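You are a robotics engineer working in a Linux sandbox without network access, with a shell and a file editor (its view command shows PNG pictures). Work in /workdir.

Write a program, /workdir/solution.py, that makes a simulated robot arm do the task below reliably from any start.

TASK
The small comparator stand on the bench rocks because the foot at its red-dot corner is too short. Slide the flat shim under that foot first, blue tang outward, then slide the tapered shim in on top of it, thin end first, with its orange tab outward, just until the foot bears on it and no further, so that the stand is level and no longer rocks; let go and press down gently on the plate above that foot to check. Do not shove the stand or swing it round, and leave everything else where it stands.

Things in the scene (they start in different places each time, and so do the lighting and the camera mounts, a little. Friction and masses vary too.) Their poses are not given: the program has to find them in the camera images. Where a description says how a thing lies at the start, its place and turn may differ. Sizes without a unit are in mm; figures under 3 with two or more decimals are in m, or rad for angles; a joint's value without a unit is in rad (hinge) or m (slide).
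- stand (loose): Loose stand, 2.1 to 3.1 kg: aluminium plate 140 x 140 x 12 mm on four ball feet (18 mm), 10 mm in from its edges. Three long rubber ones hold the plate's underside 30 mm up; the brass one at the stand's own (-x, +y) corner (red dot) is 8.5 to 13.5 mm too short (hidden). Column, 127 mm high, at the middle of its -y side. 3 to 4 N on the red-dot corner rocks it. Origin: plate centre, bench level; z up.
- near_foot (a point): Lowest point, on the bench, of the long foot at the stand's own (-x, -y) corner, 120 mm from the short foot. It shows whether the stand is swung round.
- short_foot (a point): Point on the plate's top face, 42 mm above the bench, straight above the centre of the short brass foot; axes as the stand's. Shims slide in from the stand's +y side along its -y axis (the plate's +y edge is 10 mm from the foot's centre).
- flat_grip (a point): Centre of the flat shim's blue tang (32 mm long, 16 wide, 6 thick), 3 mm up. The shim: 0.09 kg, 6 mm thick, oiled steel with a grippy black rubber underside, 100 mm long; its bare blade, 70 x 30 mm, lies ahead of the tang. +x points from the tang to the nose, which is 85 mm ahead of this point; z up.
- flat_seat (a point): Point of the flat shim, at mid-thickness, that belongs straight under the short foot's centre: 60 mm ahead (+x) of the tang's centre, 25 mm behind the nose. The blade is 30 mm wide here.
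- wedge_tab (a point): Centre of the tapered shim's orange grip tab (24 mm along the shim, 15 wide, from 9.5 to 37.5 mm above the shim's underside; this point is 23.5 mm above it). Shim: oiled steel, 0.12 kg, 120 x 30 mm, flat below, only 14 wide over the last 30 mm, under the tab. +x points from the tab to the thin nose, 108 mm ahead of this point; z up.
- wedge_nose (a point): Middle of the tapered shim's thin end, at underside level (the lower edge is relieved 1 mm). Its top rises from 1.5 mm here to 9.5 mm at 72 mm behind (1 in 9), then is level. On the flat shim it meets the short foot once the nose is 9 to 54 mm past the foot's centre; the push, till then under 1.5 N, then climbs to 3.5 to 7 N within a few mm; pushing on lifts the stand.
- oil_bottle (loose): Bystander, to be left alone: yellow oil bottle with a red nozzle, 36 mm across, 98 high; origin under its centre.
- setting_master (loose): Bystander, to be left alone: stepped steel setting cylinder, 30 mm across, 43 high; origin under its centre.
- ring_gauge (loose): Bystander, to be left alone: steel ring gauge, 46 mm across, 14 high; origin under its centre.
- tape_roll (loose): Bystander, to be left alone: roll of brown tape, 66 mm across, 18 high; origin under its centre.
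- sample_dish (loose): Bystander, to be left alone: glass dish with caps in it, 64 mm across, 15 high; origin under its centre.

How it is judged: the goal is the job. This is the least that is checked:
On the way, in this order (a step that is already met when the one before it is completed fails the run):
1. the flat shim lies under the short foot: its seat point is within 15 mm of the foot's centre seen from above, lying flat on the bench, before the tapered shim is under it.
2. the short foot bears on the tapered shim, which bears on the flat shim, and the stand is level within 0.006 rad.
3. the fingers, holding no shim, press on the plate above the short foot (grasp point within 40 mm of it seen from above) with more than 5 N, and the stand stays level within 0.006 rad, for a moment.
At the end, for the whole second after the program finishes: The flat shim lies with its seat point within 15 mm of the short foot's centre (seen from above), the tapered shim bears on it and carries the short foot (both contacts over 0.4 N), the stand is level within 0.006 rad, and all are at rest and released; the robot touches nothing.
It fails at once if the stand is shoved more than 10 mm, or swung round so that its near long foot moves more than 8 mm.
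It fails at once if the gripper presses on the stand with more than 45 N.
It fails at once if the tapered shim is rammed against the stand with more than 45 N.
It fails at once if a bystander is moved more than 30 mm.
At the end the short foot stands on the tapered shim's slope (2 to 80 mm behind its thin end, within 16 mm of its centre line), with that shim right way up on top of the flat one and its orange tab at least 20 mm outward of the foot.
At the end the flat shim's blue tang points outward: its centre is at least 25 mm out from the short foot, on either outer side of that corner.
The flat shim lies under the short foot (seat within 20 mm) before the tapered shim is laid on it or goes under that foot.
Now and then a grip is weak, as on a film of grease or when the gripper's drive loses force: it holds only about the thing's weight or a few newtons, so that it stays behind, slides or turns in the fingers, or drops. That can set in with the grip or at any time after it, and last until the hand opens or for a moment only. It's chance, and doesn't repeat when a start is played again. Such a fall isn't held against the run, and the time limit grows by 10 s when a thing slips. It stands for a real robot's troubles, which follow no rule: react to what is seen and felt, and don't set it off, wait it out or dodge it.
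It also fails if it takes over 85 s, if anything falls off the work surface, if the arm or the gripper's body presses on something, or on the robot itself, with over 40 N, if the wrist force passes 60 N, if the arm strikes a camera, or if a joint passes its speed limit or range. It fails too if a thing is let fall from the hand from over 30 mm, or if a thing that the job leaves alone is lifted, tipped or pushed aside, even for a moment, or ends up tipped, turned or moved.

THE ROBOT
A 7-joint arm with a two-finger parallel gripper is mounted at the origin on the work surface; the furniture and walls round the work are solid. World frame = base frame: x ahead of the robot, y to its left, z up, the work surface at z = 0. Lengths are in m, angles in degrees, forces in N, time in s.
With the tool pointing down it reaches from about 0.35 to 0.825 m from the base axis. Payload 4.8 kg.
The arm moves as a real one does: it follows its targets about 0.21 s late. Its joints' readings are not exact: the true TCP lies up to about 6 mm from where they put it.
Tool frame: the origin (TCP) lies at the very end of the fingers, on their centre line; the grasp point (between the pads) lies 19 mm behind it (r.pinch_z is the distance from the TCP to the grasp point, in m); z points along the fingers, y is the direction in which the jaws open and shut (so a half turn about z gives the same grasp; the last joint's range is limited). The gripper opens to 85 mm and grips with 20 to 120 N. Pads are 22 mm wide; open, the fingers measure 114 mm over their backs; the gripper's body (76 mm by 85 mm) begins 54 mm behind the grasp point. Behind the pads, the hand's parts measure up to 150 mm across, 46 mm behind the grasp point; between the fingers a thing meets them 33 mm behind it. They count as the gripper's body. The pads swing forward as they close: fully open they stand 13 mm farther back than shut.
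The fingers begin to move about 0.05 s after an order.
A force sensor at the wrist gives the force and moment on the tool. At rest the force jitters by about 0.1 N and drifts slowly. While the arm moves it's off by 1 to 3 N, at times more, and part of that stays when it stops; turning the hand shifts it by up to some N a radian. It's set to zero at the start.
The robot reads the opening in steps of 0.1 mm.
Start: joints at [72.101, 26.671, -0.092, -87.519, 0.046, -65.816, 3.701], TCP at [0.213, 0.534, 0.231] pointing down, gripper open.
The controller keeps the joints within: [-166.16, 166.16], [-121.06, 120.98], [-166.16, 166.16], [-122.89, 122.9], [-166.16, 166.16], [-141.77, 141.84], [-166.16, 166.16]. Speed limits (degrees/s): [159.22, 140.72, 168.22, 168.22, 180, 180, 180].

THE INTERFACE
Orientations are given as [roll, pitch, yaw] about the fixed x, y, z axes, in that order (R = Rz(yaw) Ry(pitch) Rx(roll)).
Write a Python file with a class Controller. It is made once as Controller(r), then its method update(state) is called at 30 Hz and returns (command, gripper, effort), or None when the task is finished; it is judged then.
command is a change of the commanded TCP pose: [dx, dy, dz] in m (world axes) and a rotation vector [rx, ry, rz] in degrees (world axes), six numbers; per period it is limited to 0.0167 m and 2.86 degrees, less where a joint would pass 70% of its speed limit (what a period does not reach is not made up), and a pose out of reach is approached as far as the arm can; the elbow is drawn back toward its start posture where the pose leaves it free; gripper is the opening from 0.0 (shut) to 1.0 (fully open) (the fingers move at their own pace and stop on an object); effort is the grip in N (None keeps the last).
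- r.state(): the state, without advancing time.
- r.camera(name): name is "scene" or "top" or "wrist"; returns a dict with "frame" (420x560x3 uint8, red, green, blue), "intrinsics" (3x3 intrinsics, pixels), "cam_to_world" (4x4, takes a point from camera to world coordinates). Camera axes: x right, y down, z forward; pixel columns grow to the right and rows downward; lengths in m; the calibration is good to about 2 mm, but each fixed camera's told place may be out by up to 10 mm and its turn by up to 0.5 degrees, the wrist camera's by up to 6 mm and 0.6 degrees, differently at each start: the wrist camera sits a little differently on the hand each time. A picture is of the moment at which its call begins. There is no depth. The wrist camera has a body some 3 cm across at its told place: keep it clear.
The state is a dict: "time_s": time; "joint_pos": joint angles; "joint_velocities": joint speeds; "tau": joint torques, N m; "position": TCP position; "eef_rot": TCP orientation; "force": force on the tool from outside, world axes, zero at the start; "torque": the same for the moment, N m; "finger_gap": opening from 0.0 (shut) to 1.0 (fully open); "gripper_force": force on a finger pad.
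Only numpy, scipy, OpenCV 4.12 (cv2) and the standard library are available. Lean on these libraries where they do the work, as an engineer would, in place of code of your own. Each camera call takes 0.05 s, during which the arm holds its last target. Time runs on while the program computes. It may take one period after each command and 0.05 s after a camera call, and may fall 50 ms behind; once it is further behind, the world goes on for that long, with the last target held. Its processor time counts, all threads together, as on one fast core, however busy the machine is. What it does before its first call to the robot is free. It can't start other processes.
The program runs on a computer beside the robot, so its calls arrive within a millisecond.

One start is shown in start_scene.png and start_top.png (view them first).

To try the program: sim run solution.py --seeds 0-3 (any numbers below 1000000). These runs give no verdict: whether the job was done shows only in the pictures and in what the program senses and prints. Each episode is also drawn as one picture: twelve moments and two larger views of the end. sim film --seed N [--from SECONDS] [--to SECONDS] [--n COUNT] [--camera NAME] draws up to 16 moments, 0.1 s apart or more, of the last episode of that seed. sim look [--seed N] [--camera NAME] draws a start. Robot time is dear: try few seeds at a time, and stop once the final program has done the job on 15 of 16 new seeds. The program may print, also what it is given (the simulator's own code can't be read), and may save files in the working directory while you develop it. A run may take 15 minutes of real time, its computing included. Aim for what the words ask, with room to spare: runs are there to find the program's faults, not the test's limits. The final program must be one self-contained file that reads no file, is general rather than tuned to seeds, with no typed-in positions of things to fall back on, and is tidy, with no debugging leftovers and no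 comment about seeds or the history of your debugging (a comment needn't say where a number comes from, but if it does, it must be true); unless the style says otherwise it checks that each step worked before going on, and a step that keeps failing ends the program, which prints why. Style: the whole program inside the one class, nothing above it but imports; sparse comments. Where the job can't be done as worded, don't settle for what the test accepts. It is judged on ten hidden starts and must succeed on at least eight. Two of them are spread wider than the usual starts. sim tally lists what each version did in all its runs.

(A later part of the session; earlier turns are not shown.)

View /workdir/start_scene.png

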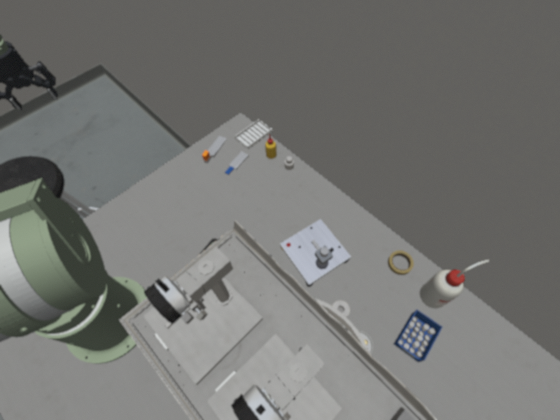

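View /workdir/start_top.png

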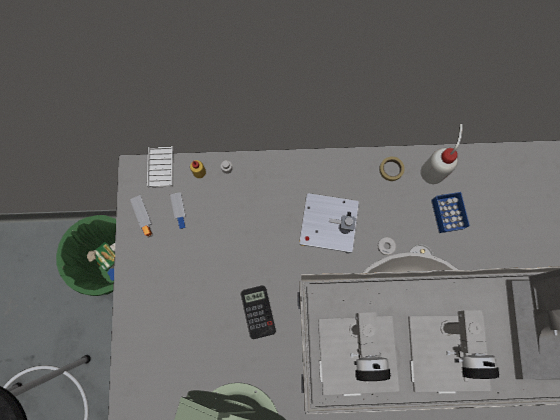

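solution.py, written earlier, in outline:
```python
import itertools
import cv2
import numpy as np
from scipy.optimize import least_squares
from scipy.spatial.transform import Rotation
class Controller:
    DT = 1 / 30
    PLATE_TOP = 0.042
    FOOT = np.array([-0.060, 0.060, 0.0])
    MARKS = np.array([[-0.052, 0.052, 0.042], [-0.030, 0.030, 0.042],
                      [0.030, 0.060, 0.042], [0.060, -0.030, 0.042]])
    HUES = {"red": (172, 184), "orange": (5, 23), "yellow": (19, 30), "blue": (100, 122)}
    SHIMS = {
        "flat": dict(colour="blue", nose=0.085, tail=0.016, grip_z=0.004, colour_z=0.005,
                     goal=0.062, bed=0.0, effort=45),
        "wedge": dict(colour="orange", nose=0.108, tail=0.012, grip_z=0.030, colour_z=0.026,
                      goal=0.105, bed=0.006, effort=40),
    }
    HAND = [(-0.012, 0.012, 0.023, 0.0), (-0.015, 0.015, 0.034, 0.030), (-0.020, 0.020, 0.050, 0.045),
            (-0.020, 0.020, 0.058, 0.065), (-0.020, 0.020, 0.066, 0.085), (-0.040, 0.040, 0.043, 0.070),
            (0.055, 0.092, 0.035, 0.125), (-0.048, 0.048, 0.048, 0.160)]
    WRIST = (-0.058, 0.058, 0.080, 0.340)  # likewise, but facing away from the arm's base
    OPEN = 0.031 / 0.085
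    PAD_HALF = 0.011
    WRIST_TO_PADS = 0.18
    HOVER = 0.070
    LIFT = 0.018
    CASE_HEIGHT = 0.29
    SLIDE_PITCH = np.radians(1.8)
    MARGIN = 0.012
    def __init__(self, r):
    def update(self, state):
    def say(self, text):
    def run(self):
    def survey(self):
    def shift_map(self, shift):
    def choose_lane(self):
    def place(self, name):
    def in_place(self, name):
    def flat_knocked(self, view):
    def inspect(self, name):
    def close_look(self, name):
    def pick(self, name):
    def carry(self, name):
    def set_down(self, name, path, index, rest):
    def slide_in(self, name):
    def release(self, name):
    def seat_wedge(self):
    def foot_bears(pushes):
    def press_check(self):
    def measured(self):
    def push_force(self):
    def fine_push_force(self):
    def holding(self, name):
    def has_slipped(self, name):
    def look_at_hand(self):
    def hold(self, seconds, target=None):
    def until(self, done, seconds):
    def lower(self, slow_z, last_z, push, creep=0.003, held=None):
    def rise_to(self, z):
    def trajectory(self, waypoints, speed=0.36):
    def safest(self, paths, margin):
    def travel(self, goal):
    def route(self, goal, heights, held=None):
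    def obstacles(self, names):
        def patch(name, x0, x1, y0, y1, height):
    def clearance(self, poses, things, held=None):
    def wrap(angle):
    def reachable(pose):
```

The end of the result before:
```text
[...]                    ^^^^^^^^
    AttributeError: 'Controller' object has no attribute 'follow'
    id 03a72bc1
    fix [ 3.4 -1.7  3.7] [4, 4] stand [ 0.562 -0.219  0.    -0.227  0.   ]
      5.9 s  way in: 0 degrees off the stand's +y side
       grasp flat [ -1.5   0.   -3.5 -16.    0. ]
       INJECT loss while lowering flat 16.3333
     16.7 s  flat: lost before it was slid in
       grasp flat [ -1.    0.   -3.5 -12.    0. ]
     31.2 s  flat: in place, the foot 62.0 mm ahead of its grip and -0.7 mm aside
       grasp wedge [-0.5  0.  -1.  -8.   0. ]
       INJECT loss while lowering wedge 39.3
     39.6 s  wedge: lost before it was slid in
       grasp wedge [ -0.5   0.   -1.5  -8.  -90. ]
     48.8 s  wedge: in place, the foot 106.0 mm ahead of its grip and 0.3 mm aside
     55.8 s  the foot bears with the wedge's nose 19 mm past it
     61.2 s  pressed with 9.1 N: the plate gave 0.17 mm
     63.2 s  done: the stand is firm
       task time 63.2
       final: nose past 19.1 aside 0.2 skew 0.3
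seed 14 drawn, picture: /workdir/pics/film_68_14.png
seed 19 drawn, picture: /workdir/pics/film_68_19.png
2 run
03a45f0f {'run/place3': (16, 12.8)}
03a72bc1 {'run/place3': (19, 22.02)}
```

```bash
cd /workdir; sim run solution.py --seeds 2000-2007 > f1.txt; grep -v drawn f1.txt | grep -v printed: | sed 's/peaks.*limit): //'
```

```bash
cd /workdir; sim run solution.py --seeds 2008-2015 > f2.txt; grep -v drawn f2.txt | grep -v printed: | sed 's/peaks.*limit): //'
```

```text
seed 2000: ran (4.92 s)
  {'wrist_N': 0.7, 'joint_speed': 0.28}
    Stopped: cannot see the marks on the plate
seed 2001: ran (51.07 s)
  {'wrist_N': 21.9, 'joint_speed': 0.36}
      5.8 s  way in: 0 degrees off the stand's +y side
     22.9 s  flat: in place, the foot 62.3 mm ahead of its grip and -1.5 mm aside
     34.9 s  wedge: in place, the foot 105.6 mm ahead of its grip and 0.3 mm aside
     42.9 s  the foot bears with the wedge's nose 25 mm past it
     47.8 s  pressed with 20.3 N: the plate gave 0.16 mm
     49.7 s  done: the stand is firm
seed 2002: ran (54.53 s)
  {'wrist_N': 10.51, 'joint_speed': 0.39}
      5.7 s  way in: -8 degrees off the stand's +y side
     23.6 s  flat: in place, the foot 62.5 mm ahead of its grip and -2.3 mm aside
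     35.6 s  wedge: in place, the foot 105.5 mm ahead of its grip and 0.6 mm aside
     45.8 s  the foot bears with the wedge's nose 36 mm past it
     51.2 s  pressed with 9.3 N: the plate gave 0.15 mm
     53.2 s  done: the stand is firm
seed 2003: ran (58.07 s)
  {'wrist_N': 13.46, 'joint_speed': 0.36}
      5.9 s  way in: -15 degrees off the stand's +y side
     24.3 s  flat: in place, the foot 61.7 mm ahead of its grip and -1.5 mm aside
     35.8 s  wedge: in place, the foot 106.4 mm ahead of its grip and -0.3 mm aside
     48.9 s  the foot bears with the wedge's nose 49 mm past it
     54.9 s  pressed with 11.5 N: the plate gave 0.18 mm
     56.7 s  done: the stand is firm
seed 2004: ran (53.7 s, 0.05 s of it while the program computed)
  {'wrist_N': 26.81, 'joint_speed': 0.37}
      5.9 s  way in: 0 degrees off the stand's +y side
     24.7 s  flat: in place, the foot 61.4 mm ahead of its grip and -2.4 mm aside
     35.3 s  wedge: in place, the foot 105.9 mm ahead of its grip and -0.4 mm aside
     44.6 s  the foot bears with the wedge's nose 31 mm past it
     50.4 s  pressed with 9.1 N: the plate gave 0.15 mm
     52.4 s  done: the stand is firm
seed 2005: ran (59.82 s)
  {'wrist_N': 22.04, 'joint_speed': 0.38}
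      5.8 s  way in: 0 degrees off the stand's +y side
     13.8 s  flat: slipping, setting it down
     29.6 s  flat: in place, the foot 61.7 mm ahead of its grip and -2.3 mm aside
     34.5 s  wedge: slipping, setting it down
     46.9 s  wedge: in place, the foot 106.6 mm ahead of its grip and -1.5 mm aside
     51.3 s  the foot bears with the wedge's nose 6 mm past it
     56.5 s  pressed with 20.1 N: the plate gave 0.21 mm
     58.5 s  done: the stand is firm
seed 2006: ran (58.82 s)
  {'wrist_N': 20.71, 'joint_speed': 0.39}
      5.5 s  way in: 75 degrees off the stand's +y side
     22.6 s  flat: in place, the foot 61.0 mm ahead of its grip and -0.9 mm aside
     26.5 s  wedge: slipping, setting it down
     31.4 s  wedge: slipping, setting it down
     43.2 s  wedge: in place, the foot 105.9 mm ahead of its grip and -0.5 mm aside
     49.8 s  the foot bears with the wedge's nose 18 mm past it
     55.5 s  pressed with 9.7 N: the plate gave 0.19 mm
     57.5 s  done: the stand is firm
seed 2007: ran (54.85 s)
  {'wrist_N': 15.89, 'joint_speed': 0.37}
      5.8 s  way in: 0 degrees off the stand's +y side
     23.5 s  flat: in place, the foot 61.3 mm ahead of its grip and -0.3 mm aside
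     28.0 s  wedge: slipping, setting it down
     39.5 s  wedge: in place, the foot 106.2 mm ahead of its grip and -0.6 mm aside
     46.3 s  the foot bears with the wedge's nose 18 mm past it
     51.5 s  pressed with 11.8 N: the plate gave 0.15 mm
     53.5 s  done: the stand is firm
8 run
```

```text
seed 2008: ran (50.82 s)
  {'wrist_N': 11.22, 'joint_speed': 0.39}
      6.0 s  way in: 0 degrees off the stand's +y side
     23.8 s  flat: in place, the foot 62.7 mm ahead of its grip and -0.4 mm aside
     35.5 s  wedge: in place, the foot 107.1 mm ahead of its grip and -0.0 mm aside
     42.3 s  the foot bears with the wedge's nose 17 mm past it
     47.5 s  pressed with 9.2 N: the plate gave 0.17 mm
     49.5 s  done: the stand is firm
seed 2009: ran (52.32 s)
  {'wrist_N': 17.48, 'joint_speed': 0.38}
      5.7 s  way in: 0 degrees off the stand's +y side
     23.8 s  flat: in place, the foot 62.2 mm ahead of its grip and -1.9 mm aside
     36.8 s  wedge: in place, the foot 105.9 mm ahead of its grip and 0.5 mm aside
     44.0 s  the foot bears with the wedge's nose 20 mm past it
     49.0 s  pressed with 9.3 N: the plate gave 0.16 mm
     51.0 s  done: the stand is firm
seed 2010: ran (52.52 s)
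  {'wrist_N': 15.75, 'joint_speed': 0.38}
      5.8 s  way in: 0 degrees off the stand's +y side
     21.9 s  flat: in place, the foot 61.4 mm ahead of its grip and -2.8 mm aside
     32.3 s  wedge: in place, the foot 106.2 mm ahead of its grip and -1.4 mm aside
     44.3 s  the foot bears with the wedge's nose 44 mm past it
     49.3 s  pressed with 9.4 N: the plate gave 0.14 mm
     51.2 s  done: the stand is firm
seed 2011: ran (59.3 s)
  {'wrist_N': 15.58, 'joint_speed': 0.38}
      5.9 s  way in: 0 degrees off the stand's +y side
     15.1 s  flat: dropped
     29.5 s  flat: in place, the foot 62.3 mm ahead of its grip and -2.0 mm aside
     40.9 s  wedge: in place, the foot 105.7 mm ahead of its grip and -0.2 mm aside
     51.1 s  the foot bears with the wedge's nose 35 mm past it
     56.0 s  pressed with 10.7 N: the plate gave 0.17 mm
     58.0 s  done: the stand is firm
seed 2012: ran (54.48 s)
  {'wrist_N': 9.97, 'joint_speed': 0.39}
      6.0 s  way in: 0 degrees off the stand's +y side
     21.9 s  flat: in place, the foot 61.9 mm ahead of its grip and -0.8 mm aside
     33.8 s  wedge: in place, the foot 105.9 mm ahead of its grip and 0.4 mm aside
     45.6 s  the foot bears with the wedge's nose 43 mm past it
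     51.2 s  pressed with 9.5 N: the plate gave 0.15 mm
     53.1 s  done: the stand is firm
seed 2013: ran (59.23 s)
  {'wrist_N': 16.69, 'joint_speed': 0.39}
      6.3 s  way in: 0 degrees off the stand's +y side
     22.0 s  flat: in place, the foot 60.9 mm ahead of its grip and -0.6 mm aside
     27.8 s  wedge: slipping, setting it down
     39.3 s  wedge: in place, the foot 105.9 mm ahead of its grip and -0.7 mm aside
     51.1 s  the foot bears with the wedge's nose 43 mm past it
     56.0 s  pressed with 11.0 N: the plate gave 0.13 mm
     57.9 s  done: the stand is firm
seed 2014: ran (53.3 s)
  {'wrist_N': 28.31, 'joint_speed': 0.4}
      5.7 s  way in: 0 degrees off the stand's +y side
     22.9 s  flat: in place, the foot 60.9 mm ahead of its grip and -1.0 mm aside
     35.7 s  wedge: in place, the foot 106.6 mm ahead of its grip and -0.3 mm aside
     44.3 s  the foot bears with the wedge's nose 26 mm past it
     50.0 s  pressed with 10.0 N: the plate gave 0.15 mm
     52.0 s  done: the stand is firm
seed 2015: ran (54.05 s)
  {'wrist_N': 12.77, 'joint_speed': 0.38}
      5.8 s  way in: 0 degrees off the stand's +y side
     22.9 s  flat: in place, the foot 62.3 mm ahead of its grip and -1.7 mm aside
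     35.5 s  wedge: in place, the foot 106.1 mm ahead of its grip and -0.1 mm aside
     45.5 s  the foot bears with the wedge's nose 34 mm past it
     50.8 s  pressed with 9.1 N: the plate gave 0.15 mm
     52.7 s  done: the stand is firm
8 run
```

```bash
cd /workdir; cp pics/film_*_2000.png m2.png; for s in $(seq 2001 2015); do f=$(sim film --seed $s --from 0 --to 0.1 --n 1 --camera top | awk '{print $2}'); cp $f d/start_$s.png; done; python3 - <<'E'
import cv2,glob,numpy as np
I=[]
for s in range(2001,2016):
    f=cv2.imread(glob.glob(f'pics/film_*_{s}.png')[0]); a=cv2.imread(f'd/start_{s}.png')
    if s==2001: print(a.shape,f.shape)
    s0,s1=f[0:225,0:300],f[450:675,900:1200]
    d=np.clip(cv2.absdiff(s0,s1).astype(int)*3,0,255).astype(np.uint8)
    w=cv2.resize(f[675:,0:600],(300,225),interpolation=cv2.INTER_AREA)
    d=cv2.resize(d[45:195,85:265],(270,225)); cv2.putText(w,str(s),(5,15),0,.5,(0,255,255)); I.append(np.hstack([w,d]))
cv2.imwrite('m.png',np.vstack([np.hstack(I[i:i+3]) for i in range(0,15,3)]))
E
```

View /workdir/m.png

View /workdir/m2.png

```text
(450, 1200, 3) (1125, 1200, 3)
```

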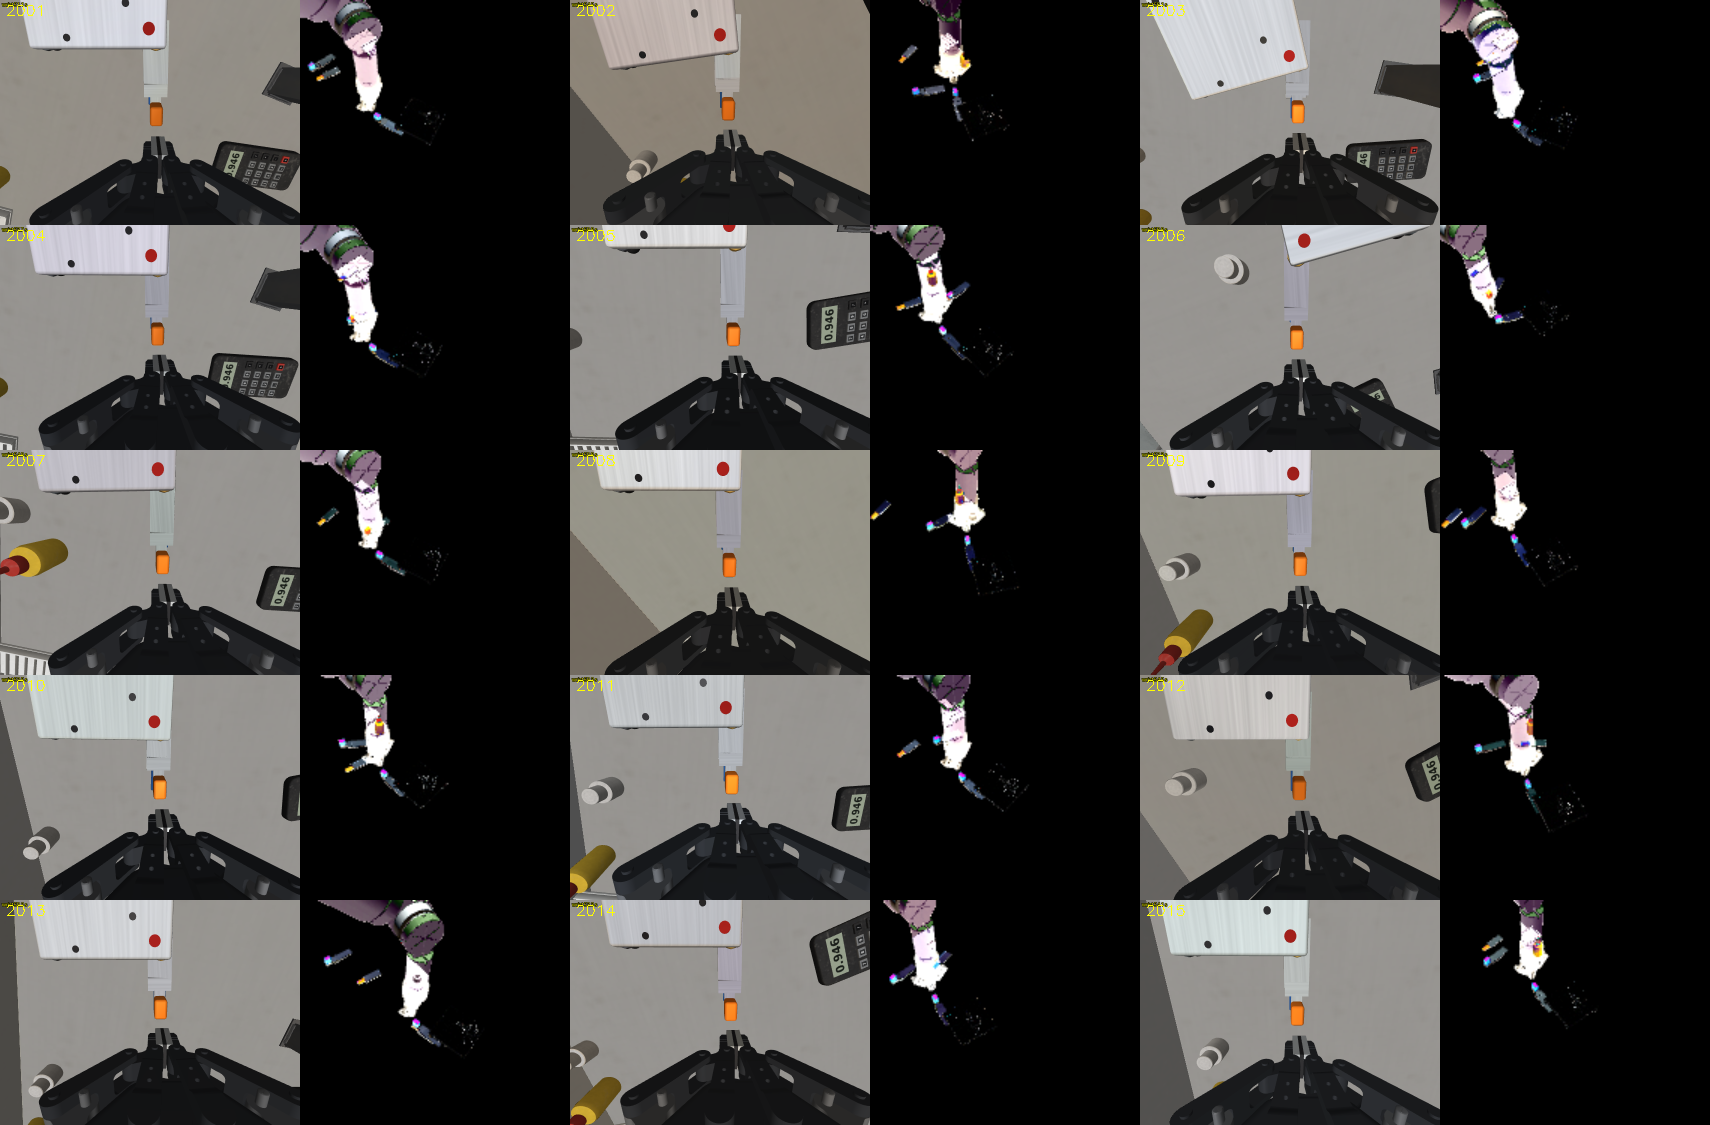

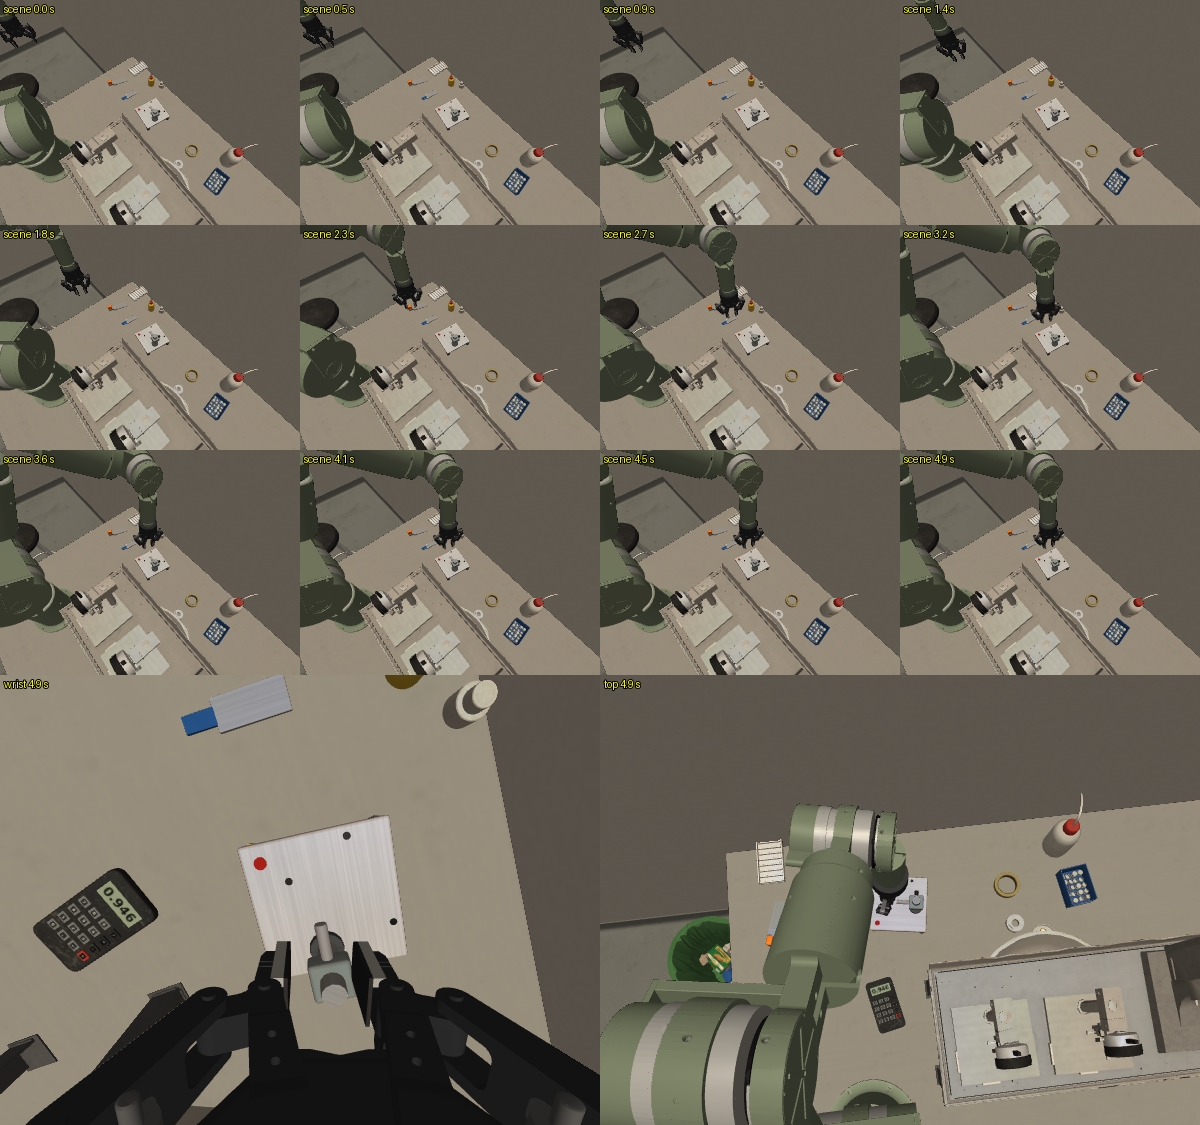

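```bash
cd /workdir; f=$(sim look --seed 2000 --camera top | awk '{print $2}'); python3 - $f <<'E'
import cv2,numpy as np,sys,pickle
from solution import Controller
c=Controller.__new__(Controller)
w=cv2.resize(cv2.imread('m2.png')[675:,:600],(560,420),interpolation=cv2.INTER_AREA)[:,:,::-1].copy()
print('dot hsv',cv2.cvtColor(w,cv2.COLOR_RGB2HSV)[176,243]); v=dict(rgb=w)
d=c.darkness(v,31)
for m in (d>.45,c.colour_mask(v,'red')):
    n,l,st,ce=cv2.connectedComponentsWithStats(m.astype(np.uint8)); print([(ce[i].round(),st[i,4],d[l==i].max().round(2)) for i in range(1,n) if 220<ce[i][0]<380 and 130<ce[i][1]<240])
t=cv2.imread(sys.argv[1]); cv2.imwrite('m.png',cv2.resize(t[120:300,200:400],None,fx=5,fy=5,interpolation=cv2.INTER_NEAREST))
o=pickle.load(open('d/p0.pkl','rb'))['top']; v=dict(rgb=t[:,:,::-1].copy(),K=o['intrinsics'],T=o['cam_to_world']); p=c.find_stand(v); print(p,np.degrees(p[3]),(c.project(v,c.to_world(p,c.MARKS))-[200,120]+.5)*5)
E
```

View /workdir/m.png

```text
dot hsv [  1 217 167]
[(array([348., 132.]), np.int32(5), np.float32(0.57)), (array([323., 150.]), np.int32(41), np.float32(0.75)), (array([269., 192.]), np.int32(38), np.float32(0.79)), (array([367., 230.]), np.int32(32), np.float32(0.86)), (array([298., 233.]), np.int32(36), np.float32(0.65)), (array([305., 237.]), np.int32(1), np.float32(0.47))]
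[(array([242., 176.]), np.int32(115), np.float32(0.22))]
[ 5.35876065e-01 -9.70598984e-02  4.16333634e-17 -5.23598776e-02
  0.00000000e+00] -3.0000000000000004 [[303.75       545.83333333]
 [348.04908602 506.15158441]
 [296.93171992 391.70033557]
 [469.71989069 343.96064717]]
```

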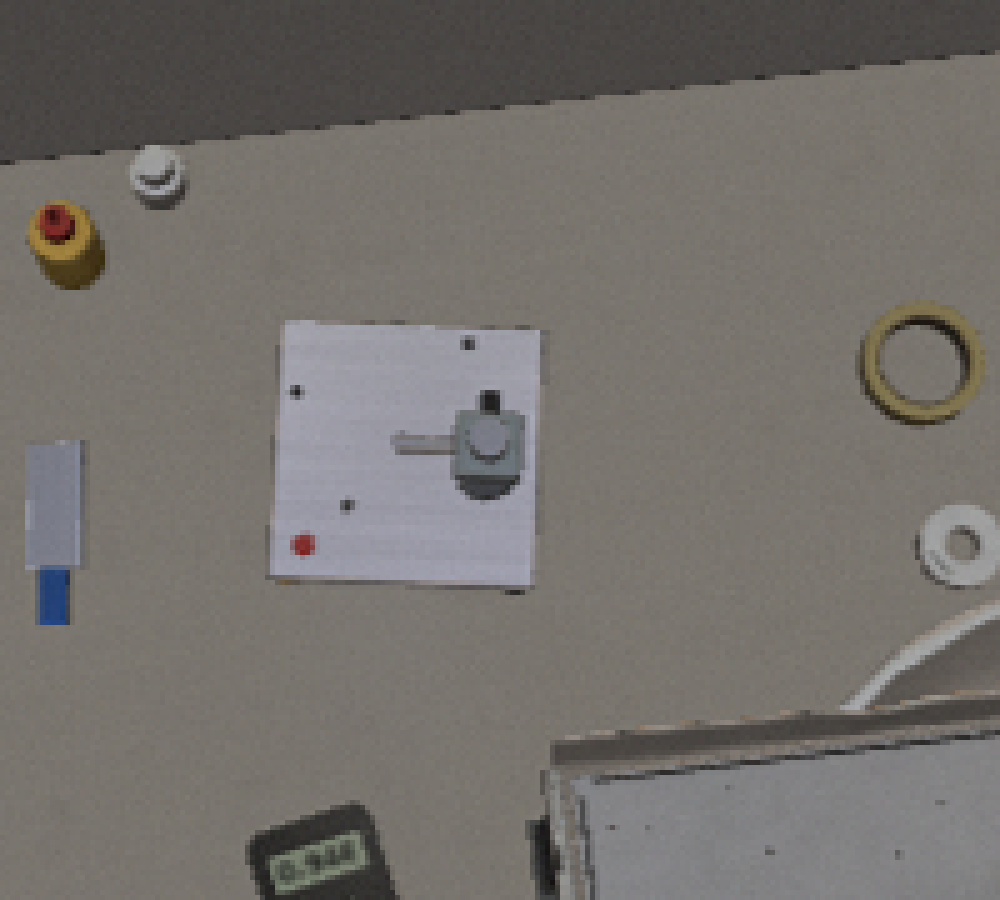

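```bash
cd /workdir && sim tally | tail -40; ls -la solution.py; sha256sum solution.py; md5sum solution.py; wc -l solution.py; grep -nE "seed|open\(|pickle|imwrite|debug" solution.py
```

```bash
cd /workdir && sed -n 1,330p solution.py
```

```text
versions 1-4: 4 runs
version 5, dev.py: 1 runs, on seeds 0; peak wrist force 60 N, highest fall 0 mm, largest shift of a thing to be left alone 0 mm
version 6, probe2.py: 35 runs, on seeds 6-7,12,18,23-24,26,31-32,34,42,51-52,56,58,61-63,65,72-73,78,83,86,90,100,102,104,109,111,113-115,117,123; peak wrist force 0 N, highest fall 0 mm, largest shift of a thing to be left alone 0 mm
version 7, dev.py: 1 runs, on seeds 0; peak wrist force 21 N, highest fall 1 mm, largest shift of a thing to be left alone 0 mm
version 8, dev.py: 1 runs, on seeds 1; peak wrist force 47 N, highest fall 0 mm, largest shift of a thing to be left alone 1 mm
version 9, dev.py: 2 runs, on seeds 9,11; peak wrist force 49 N, highest fall 0 mm, largest shift of a thing to be left alone 0 mm
version 10, dev.py: 2 runs, on seeds 16,29; peak wrist force 49 N, highest fall 0 mm, largest shift of a thing to be left alone 0 mm
version 11, dev.py: 6 runs, on seeds 12,26,62,78,109,123; peak wrist force 28 N, highest fall 0 mm, largest shift of a thing to be left alone 0 mm
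version 12, dev.py: 2 runs, on seeds 13,21; peak wrist force 18 N, highest fall 8 mm, largest shift of a thing to be left alone 0 mm
version 13, dev.py: 4 runs, on seeds 7,21,31,58; peak wrist force 27 N, highest fall 7 mm, largest shift of a thing to be left alone 0 mm
version 14, solution.py: 8 runs, on seeds 1000-1007; peak wrist force 57 N, highest fall 6 mm, largest shift of a thing to be left alone 0 mm
version 15, dev.py: 2 runs, on seeds 14,19; peak wrist force 18 N, highest fall 4 mm, largest shift of a thing to be left alone 0 mm
version 16, solution.py as it stands: 16 runs, on seeds 2000-2015; peak wrist force 28 N, highest fall 1 mm, largest shift of a thing to be left alone 0 mm
-rw-r--r-- 1 agent agent 41662 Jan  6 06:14 solution.py
69d10d63d0048d9da2aadfcadb93e845452717da875b60589b2f510790504b16  solution.py
dfb1eecd81e97edf56d5009923ec753e  solution.py
809 solution.py
```

```text
import itertools

import cv2
import numpy as np
from scipy.optimize import least_squares
from scipy.spatial.transform import Rotation


class Controller:
    """Shims the stand's short foot. Poses are [x, y, z, yaw, nose-down pitch] in m and rad."""

    DT = 1 / 30
    PLATE_TOP = 0.042
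    FOOT = np.array([-0.060, 0.060, 0.0])
    # Red dot and three holes on the plate's top face, in the stand's frame.
    MARKS = np.array([[-0.052, 0.052, 0.042], [-0.030, 0.030, 0.042],
                      [0.030, 0.060, 0.042], [0.060, -0.030, 0.042]])
    HUES = {"red": (172, 184), "orange": (5, 23), "yellow": (19, 30), "blue": (100, 122)}
    # A shim's origin is where the pads hold it, grip_z above its underside; x points to the nose.
    # "goal" is how far short of the foot the origin is let go, "bed" the height it then lies on.
    SHIMS = {
        "flat": dict(colour="blue", nose=0.085, tail=0.016, grip_z=0.004, colour_z=0.005,
                     goal=0.062, bed=0.0, effort=45),
        "wedge": dict(colour="orange", nose=0.108, tail=0.012, grip_z=0.030, colour_z=0.026,
                      goal=0.105, bed=0.006, effort=40),
    }
    # The part-open hand as boxes: x from, x to, half width, underside above the fingertips.
    HAND = [(-0.012, 0.012, 0.023, 0.0), (-0.015, 0.015, 0.034, 0.030), (-0.020, 0.020, 0.050, 0.045),
            (-0.020, 0.020, 0.058, 0.065), (-0.020, 0.020, 0.066, 0.085), (-0.040, 0.040, 0.043, 0.070),
            (0.055, 0.092, 0.035, 0.125), (-0.048, 0.048, 0.048, 0.160)]
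    WRIST = (-0.058, 0.058, 0.080, 0.340)  # likewise, but facing away from the arm's base
    OPEN = 0.031 / 0.085
    PAD_HALF = 0.011
    WRIST_TO_PADS = 0.18
    HOVER = 0.070
    LIFT = 0.018
    CASE_HEIGHT = 0.29
    SLIDE_PITCH = np.radians(1.8)
    MARGIN = 0.012

    def __init__(self, r):
        self.r = r
        self.state = r.state()
        self.cmd = self.measured()
        self.cmd_rot = Rotation.from_euler("xyz", self.state["eef_rot"], degrees=True)
        self.opening, self.effort = self.OPEN, 40
        hand = np.eye(4)  # x toward the camera, z up
        hand[:3, :3], hand[:3, 3] = (self.cmd_rot * Rotation.from_euler("x", np.pi)).as_matrix(), self.cmd[:3]
        self.camera_in_hand = np.linalg.inv(hand) @ r.camera("wrist")["cam_to_world"]
        self.camera_fix = np.eye(4)
        self.pose = {}
        self.clutter = None
        self.lane_turn = 0.0
        self.bench_z = None  # TCP reading at which shut fingertips meet the bench
        self.unloaded = 0.0  # upward force reading before the last touch
        self.in_hand = self.as_grasped = self.tip_above_underside = None
        self.job = self.run()

    def update(self, state):
        self.state = state
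        try:
            target = next(self.job)
        except StopIteration:
            return None
        except RuntimeError as why:
            print("Stopped:", why)
            return None
        step = target - self.cmd
        excess = max(1, np.linalg.norm(step[:3]) / 0.016, np.degrees(np.linalg.norm(step[3:])) / 2.8)
        target = self.cmd + step / excess
        rot = self.hand_rotation(target)
        command = np.r_[target[:3] - self.cmd[:3], (rot * self.cmd_rot.inv()).as_rotvec(degrees=True)]
        self.cmd, self.cmd_rot = target, rot
        return command, self.opening, self.effort

    def say(self, text):
        print(f"{self.state['time_s']:5.1f} s  {text}")

    # ---- the job ----

    def run(self):
        yield from self.survey()
        self.choose_lane()
        yield from self.place("flat")
        yield from self.place("wedge")
        for _ in range(3):
            yield from self.seat_wedge()
            if (yield from self.press_check()):
                yield from self.inspect("wedge")
                if not self.in_place("wedge"):
                    raise RuntimeError("the stand is firm but the wedge lies askew")
                self.say("done: the stand is firm")
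                return
            yield from self.place("wedge")
        raise RuntimeError("the stand still rocks")

    def survey(self):
        """Finds everything from above, then calibrates the wrist camera on the stand's marks."""
        top = self.look("top")
        self.pose["stand"] = self.find_stand(top)
        for name in self.SHIMS:
            self.pose[name] = self.find_shim(top, name)
        self.clutter = self.find_clutter(top)
        sightings = []
        yaw = self.cmd[3]
        for spot, turn, margin in (([-0.01, 0.01, 0.18], 0.0, 0.045), ([-0.05, 0.04, 0.16], -1.3, 0.025)):
            pose = np.r_[self.to_world(self.pose["stand"], spot), yaw + turn, 0]
            steps = (0, -0.015, 0.015, -0.03, 0.03, -0.05, -0.07)
            yield from self.safest([self.trajectory([pose + [dx, 0, 0, 0, 0]]) for dx in steps], margin)
            yield from self.hold(0.35)
            view = self.look("wrist")
            seen, pixels = self.find_marks(view)
            if len(seen) < 3 or seen[0] != 0:
                raise RuntimeError("cannot see the marks on the plate")
            sightings.append((view, seen, pixels))
            self.shift_map(self.dot_error(view, pixels[0]))
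        stand, self.camera_fix = self.calibrate(sightings)
        self.shift_map(stand[:3] - self.pose["stand"][:3])
        self.pose["stand"] = stand

    def shift_map(self, shift):
        self.clutter[:, :2] += shift[:2]
        for pose in self.pose.values():
            pose[:2] += shift[:2]

    def choose_lane(self):
        """Takes the stand's +y side, or the nearest free direction round the same corner."""
        best = None
        for turn in sorted(np.arange(-30, 91, 7.5), key=abs):
            self.lane_turn = np.radians(turn)
            room = self.MARGIN
            for name, shim in self.SHIMS.items():
                z = shim["bed"] + shim["grip_z"] - 0.004
                poses = [self.on_lane(d, z) for d in np.linspace(shim["goal"], self.lane_start(name), 6)]
                things = self.obstacles(["wedge"] if name == "flat" else [])
                room = min(room, self.clearance(poses, things, name).min())
            poses = [self.on_lane(d, 0.020) for d in np.linspace(0.075, 0.135, 6)]
            room = min(room, self.clearance(poses, self.obstacles([])).min())
            in_reach = all(self.reachable(self.on_lane(d, 0)) for d in (0, 0.135))
            if in_reach and (best is None or room > best[0] + 0.001):
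                best = room, turn
            if best and best[0] >= self.MARGIN:
                break
        if best is None or best[0] < -0.003:
            raise RuntimeError("there is no free way in to the short foot")
        self.lane_turn = np.radians(best[1])
        self.say(f"way in: {best[1]:.0f} degrees off the stand's +y side")

    def place(self, name):
        """Brings a shim under the foot and lets go; repeats until the camera sees it there."""
        for attempt in range(5):
            view = yield from self.inspect(name)
            if name == "wedge" and attempt and self.flat_knocked(view):
                yield from self.place("flat")
                yield from self.inspect(name)
            if self.in_place(name):
                ahead, aside, _ = self.to_local(self.pose[name], self.on_lane(0, 0)[:3]) * 1e3
                self.say(f"{name}: in place, the foot {ahead:.1f} mm ahead of its grip and {aside:.1f} mm aside")
                return
            if attempt < 4:
                if (yield from self.pick(name)) and (yield from self.carry(name)):
                    yield from self.slide_in(name)
                yield from self.release(name)
        raise RuntimeError(f"could not get the {name} shim under the foot")

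    def in_place(self, name):
        shim, pose = self.SHIMS[name], self.pose[name]
        ahead, aside, _ = self.to_local(pose, self.on_lane(0, 0)[:3])
        skew = abs(self.wrap(pose[3] - self.on_lane(0, 0)[3]))
        near, far = (0.055, 0.067) if name == "flat" else (0.045, shim["nose"] + 0.003)
        return near < ahead < far and abs(aside) < 0.006 and skew < 0.15

    def flat_knocked(self, view):
        """Whether the flat shim shows out of place beside a wedge that was dropped."""
        ahead, aside, _ = self.to_local(self.pose["wedge"], self.pose["flat"][:3])
        if -0.04 < ahead < 0.135 and abs(aside) < 0.035:
            return False
        try:
            self.pose["flat"] = self.find_shim(view, "flat", self.pose["flat"], 0.04)
        except RuntimeError:
            return False
        return not self.in_place("flat")

    def inspect(self, name):
        """Locates a shim with the wrist camera, searching from higher up if it has gone astray."""
        try:
            return (yield from self.close_look(name))
        except RuntimeError:
            yield from self.travel(np.r_[self.cmd[:2], 0.2, self.cmd[3], 0])
            yield from self.hold(0.3)
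            self.pose[name] = self.find_shim(self.look("wrist"), name, self.pose[name], 0.2)
            return (yield from self.close_look(name))

    def close_look(self, name):
        yield from self.travel(self.above(self.pose[name], -0.022, self.HOVER))
        yield from self.hold(0.3)
        view = self.look("wrist")
        self.pose[name] = self.find_shim(view, name, self.pose[name], 0.04)
        self.update_stand(view)
        return view

    def pick(self, name):
        shim, pose = self.SHIMS[name], self.pose[name]
        self.opening, self.effort = self.OPEN, 20
        if name == "flat":
            yield from self.trajectory([self.above(pose, -0.001, 0.035)], 0.15)
            expected, doubt = (0.0, 0.007) if self.bench_z is None else (self.bench_z, 0.002)
            z = yield from self.lower(expected + doubt, expected - 0.009, 2.5)
            if z is None:
                raise RuntimeError("the fingers did not find the bench")
            self.bench_z = z + 0.0007
            yield from self.rise_to(z + 0.0028)
        else:
            z = self.bench_z + pose[2] - 0.006
            yield from self.trajectory([self.above(pose, 0, z + 0.025), self.above(pose, 0, z)], 0.1)
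            yield from self.hold(0.3)
        # The closing pads press the shim down, so the arm is made ready to yield upward.
        self.opening = 0.0
        yield self.at_height(self.measured()[2] + 0.002)
        yield from self.until(lambda: self.state["gripper_force"] > 10, 0.6)
        hand = self.measured()
        yield from self.hold(0.15)
        self.effort = shim["effort"]
        yield from self.hold(0.25)
        along = self.to_local(hand, pose[:3])[0]
        self.in_hand = np.array([along, 0, pose[2] - hand[2], 0, pose[4] if pose[4] < -0.04 else 0])
        self.tip_above_underside = hand[2] - self.bench_z - (pose[2] - shim["grip_z"])
        if not self.holding(name):
            self.say(f"{name}: the grasp missed")
            return False
        view, self.as_grasped = self.look_at_hand(), self.in_hand
        for step in (0.0015, 0.0005):
            steps = step * np.array([1, 1, 1, 8, 0])
            self.as_grasped, _ = self.fit(view, name, self.as_grasped, steps, max(step, 0.0006))
        return True

    def carry(self, name):
        """Takes the held shim, low over the bench, to the start of the lane."""
        rest = self.bench_z + self.tip_above_underside
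        low = rest + self.LIFT
        goal = self.on_lane(self.lane_start(name) + self.in_hand[0], low)
        path = self.route(goal, (low, low + 0.040, low + 0.095), name)
        for i, target in enumerate(path):
            yield target
            if not self.holding(name):
                self.say(f"{name}: dropped")
                yield from self.hold(0.3)
                return False
            if i % 8 == 7 and self.has_slipped(name):
                self.say(f"{name}: slipping, setting it down")
                yield from self.set_down(name, path, i, rest)
                return False
        return True

    def set_down(self, name, path, index, rest):
        """Lowers the held shim at the nearest free spot on its path."""
        things = self.obstacles(["stand", "wedge"] if name == "flat" else ["stand"])
        spots = sorted(range(0, len(path), 3), key=lambda i: abs(i - index))
        lowered = path * [1, 1, 0, 1, 1] + [0, 0, rest, 0, 0]
        free = next((i for i in spots if self.clearance([lowered[i]], things, name).min() > 0.005), 0)
        for target in path[index:free:1 if free > index else -1]:
            if not self.holding(name):
                break
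            yield target
        yield from self.lower(rest + 0.008, rest + 0.010, 6, 0.006, name)
        yield from self.hold(0.1, self.at_height(self.measured()[2] + 0.001))

    def slide_in(self, name):
        """Feels for the shim's bed, then slides it toward the foot with only its nose down."""
        shim = self.SHIMS[name]
        rest = self.bench_z + shim["bed"] + self.tip_above_underside
        pitch = self.SLIDE_PITCH - self.in_hand[4]
        yield from self.trajectory([np.r_[self.cmd[:4], pitch]])
        if name == "flat":
            # The thin tang turns softly in the pads, so the first firm touch is the tang's own.
            z = yield from self.lower(rest + 0.002, rest - 0.005, 2.5, held=name)
            if z is not None and self.holding(name):
                yield from self.rise_to(z + 0.0024)
        else:
            nose_down = rest + shim["nose"] * self.SLIDE_PITCH
            z = yield from self.lower(nose_down + 0.001, rest - 0.002, 1.0, held=name)
            if self.holding(name):
                # In a weak grip the wedge settles on the flat shim without being felt.
                z = rest + 0.001 if z is None else z + 0.0004
                yield self.at_height(z)
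        if z is None or not self.holding(name):
            self.say(f"{name}: lost before it was slid in")
            return
        goal = self.on_lane(shim["goal"] + self.in_hand[0], self.cmd[2])
        goal[4] = pitch
        start, raised = self.push_force(), 0.0
        for target in self.trajectory([goal], 0.04):
            if self.state["force"][2] - self.unloaded > 5:
                raised = min(raised + 0.0002, 0.003)
            yield target + [0, 0, raised, 0, 0]
            if not self.holding(name) or self.push_force() - start > 12:
                self.say(f"{name}: slipped or met something while sliding in")
                yield from self.hold(0.3, self.above(self.measured(), -0.002, self.cmd[2]))
                return
        yield from self.hold(0.35)

    def release(self, name):
        self.holding(name)
        self.opening = self.OPEN
        yield from self.hold(0.2)
        yield from self.until(lambda: self.state["finger_gap"] > self.OPEN - 0.03, 1.0)

    def seat_wedge(self):
        """Pushes the free wedge with shut fingers, so that it lies flat and only its own drag is felt."""
        shim, pose = self.SHIMS["wedge"], self.pose["wedge"]
        touch = -shim["tail"] - self.PAD_HALF
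        z = self.bench_z + 0.022
        self.opening = 0.0
        along = touch - 0.009
        yield from self.trajectory([self.above(pose, along, self.HOVER - 0.01), self.above(pose, along, z)], 0.12)
        yield from self.hold(0.3)
        foot = self.to_local(pose, self.on_lane(0, 0)[:3])[0]
        pushes, stop = [], np.inf
        while along < stop:
            if shim["nose"] + along - touch - foot > 0.066:
                yield from self.hold(0.5, self.above(pose, along - 0.008, z))
                raise RuntimeError("the wedge went in all the way without meeting the foot")
            along += 0.005 * self.DT
            yield self.above(pose, along, z)
            pushes.append(self.fine_push_force())
            # The unshimmed corner sags on the rubber feet: it is level a little way into the climb.
            if self.foot_bears(pushes):
                stop = min(stop, along + 0.0024)
            if len(pushes) > 20 and np.mean(pushes[-3:]) - np.median(pushes[:15]) > 2.4:
                break
```

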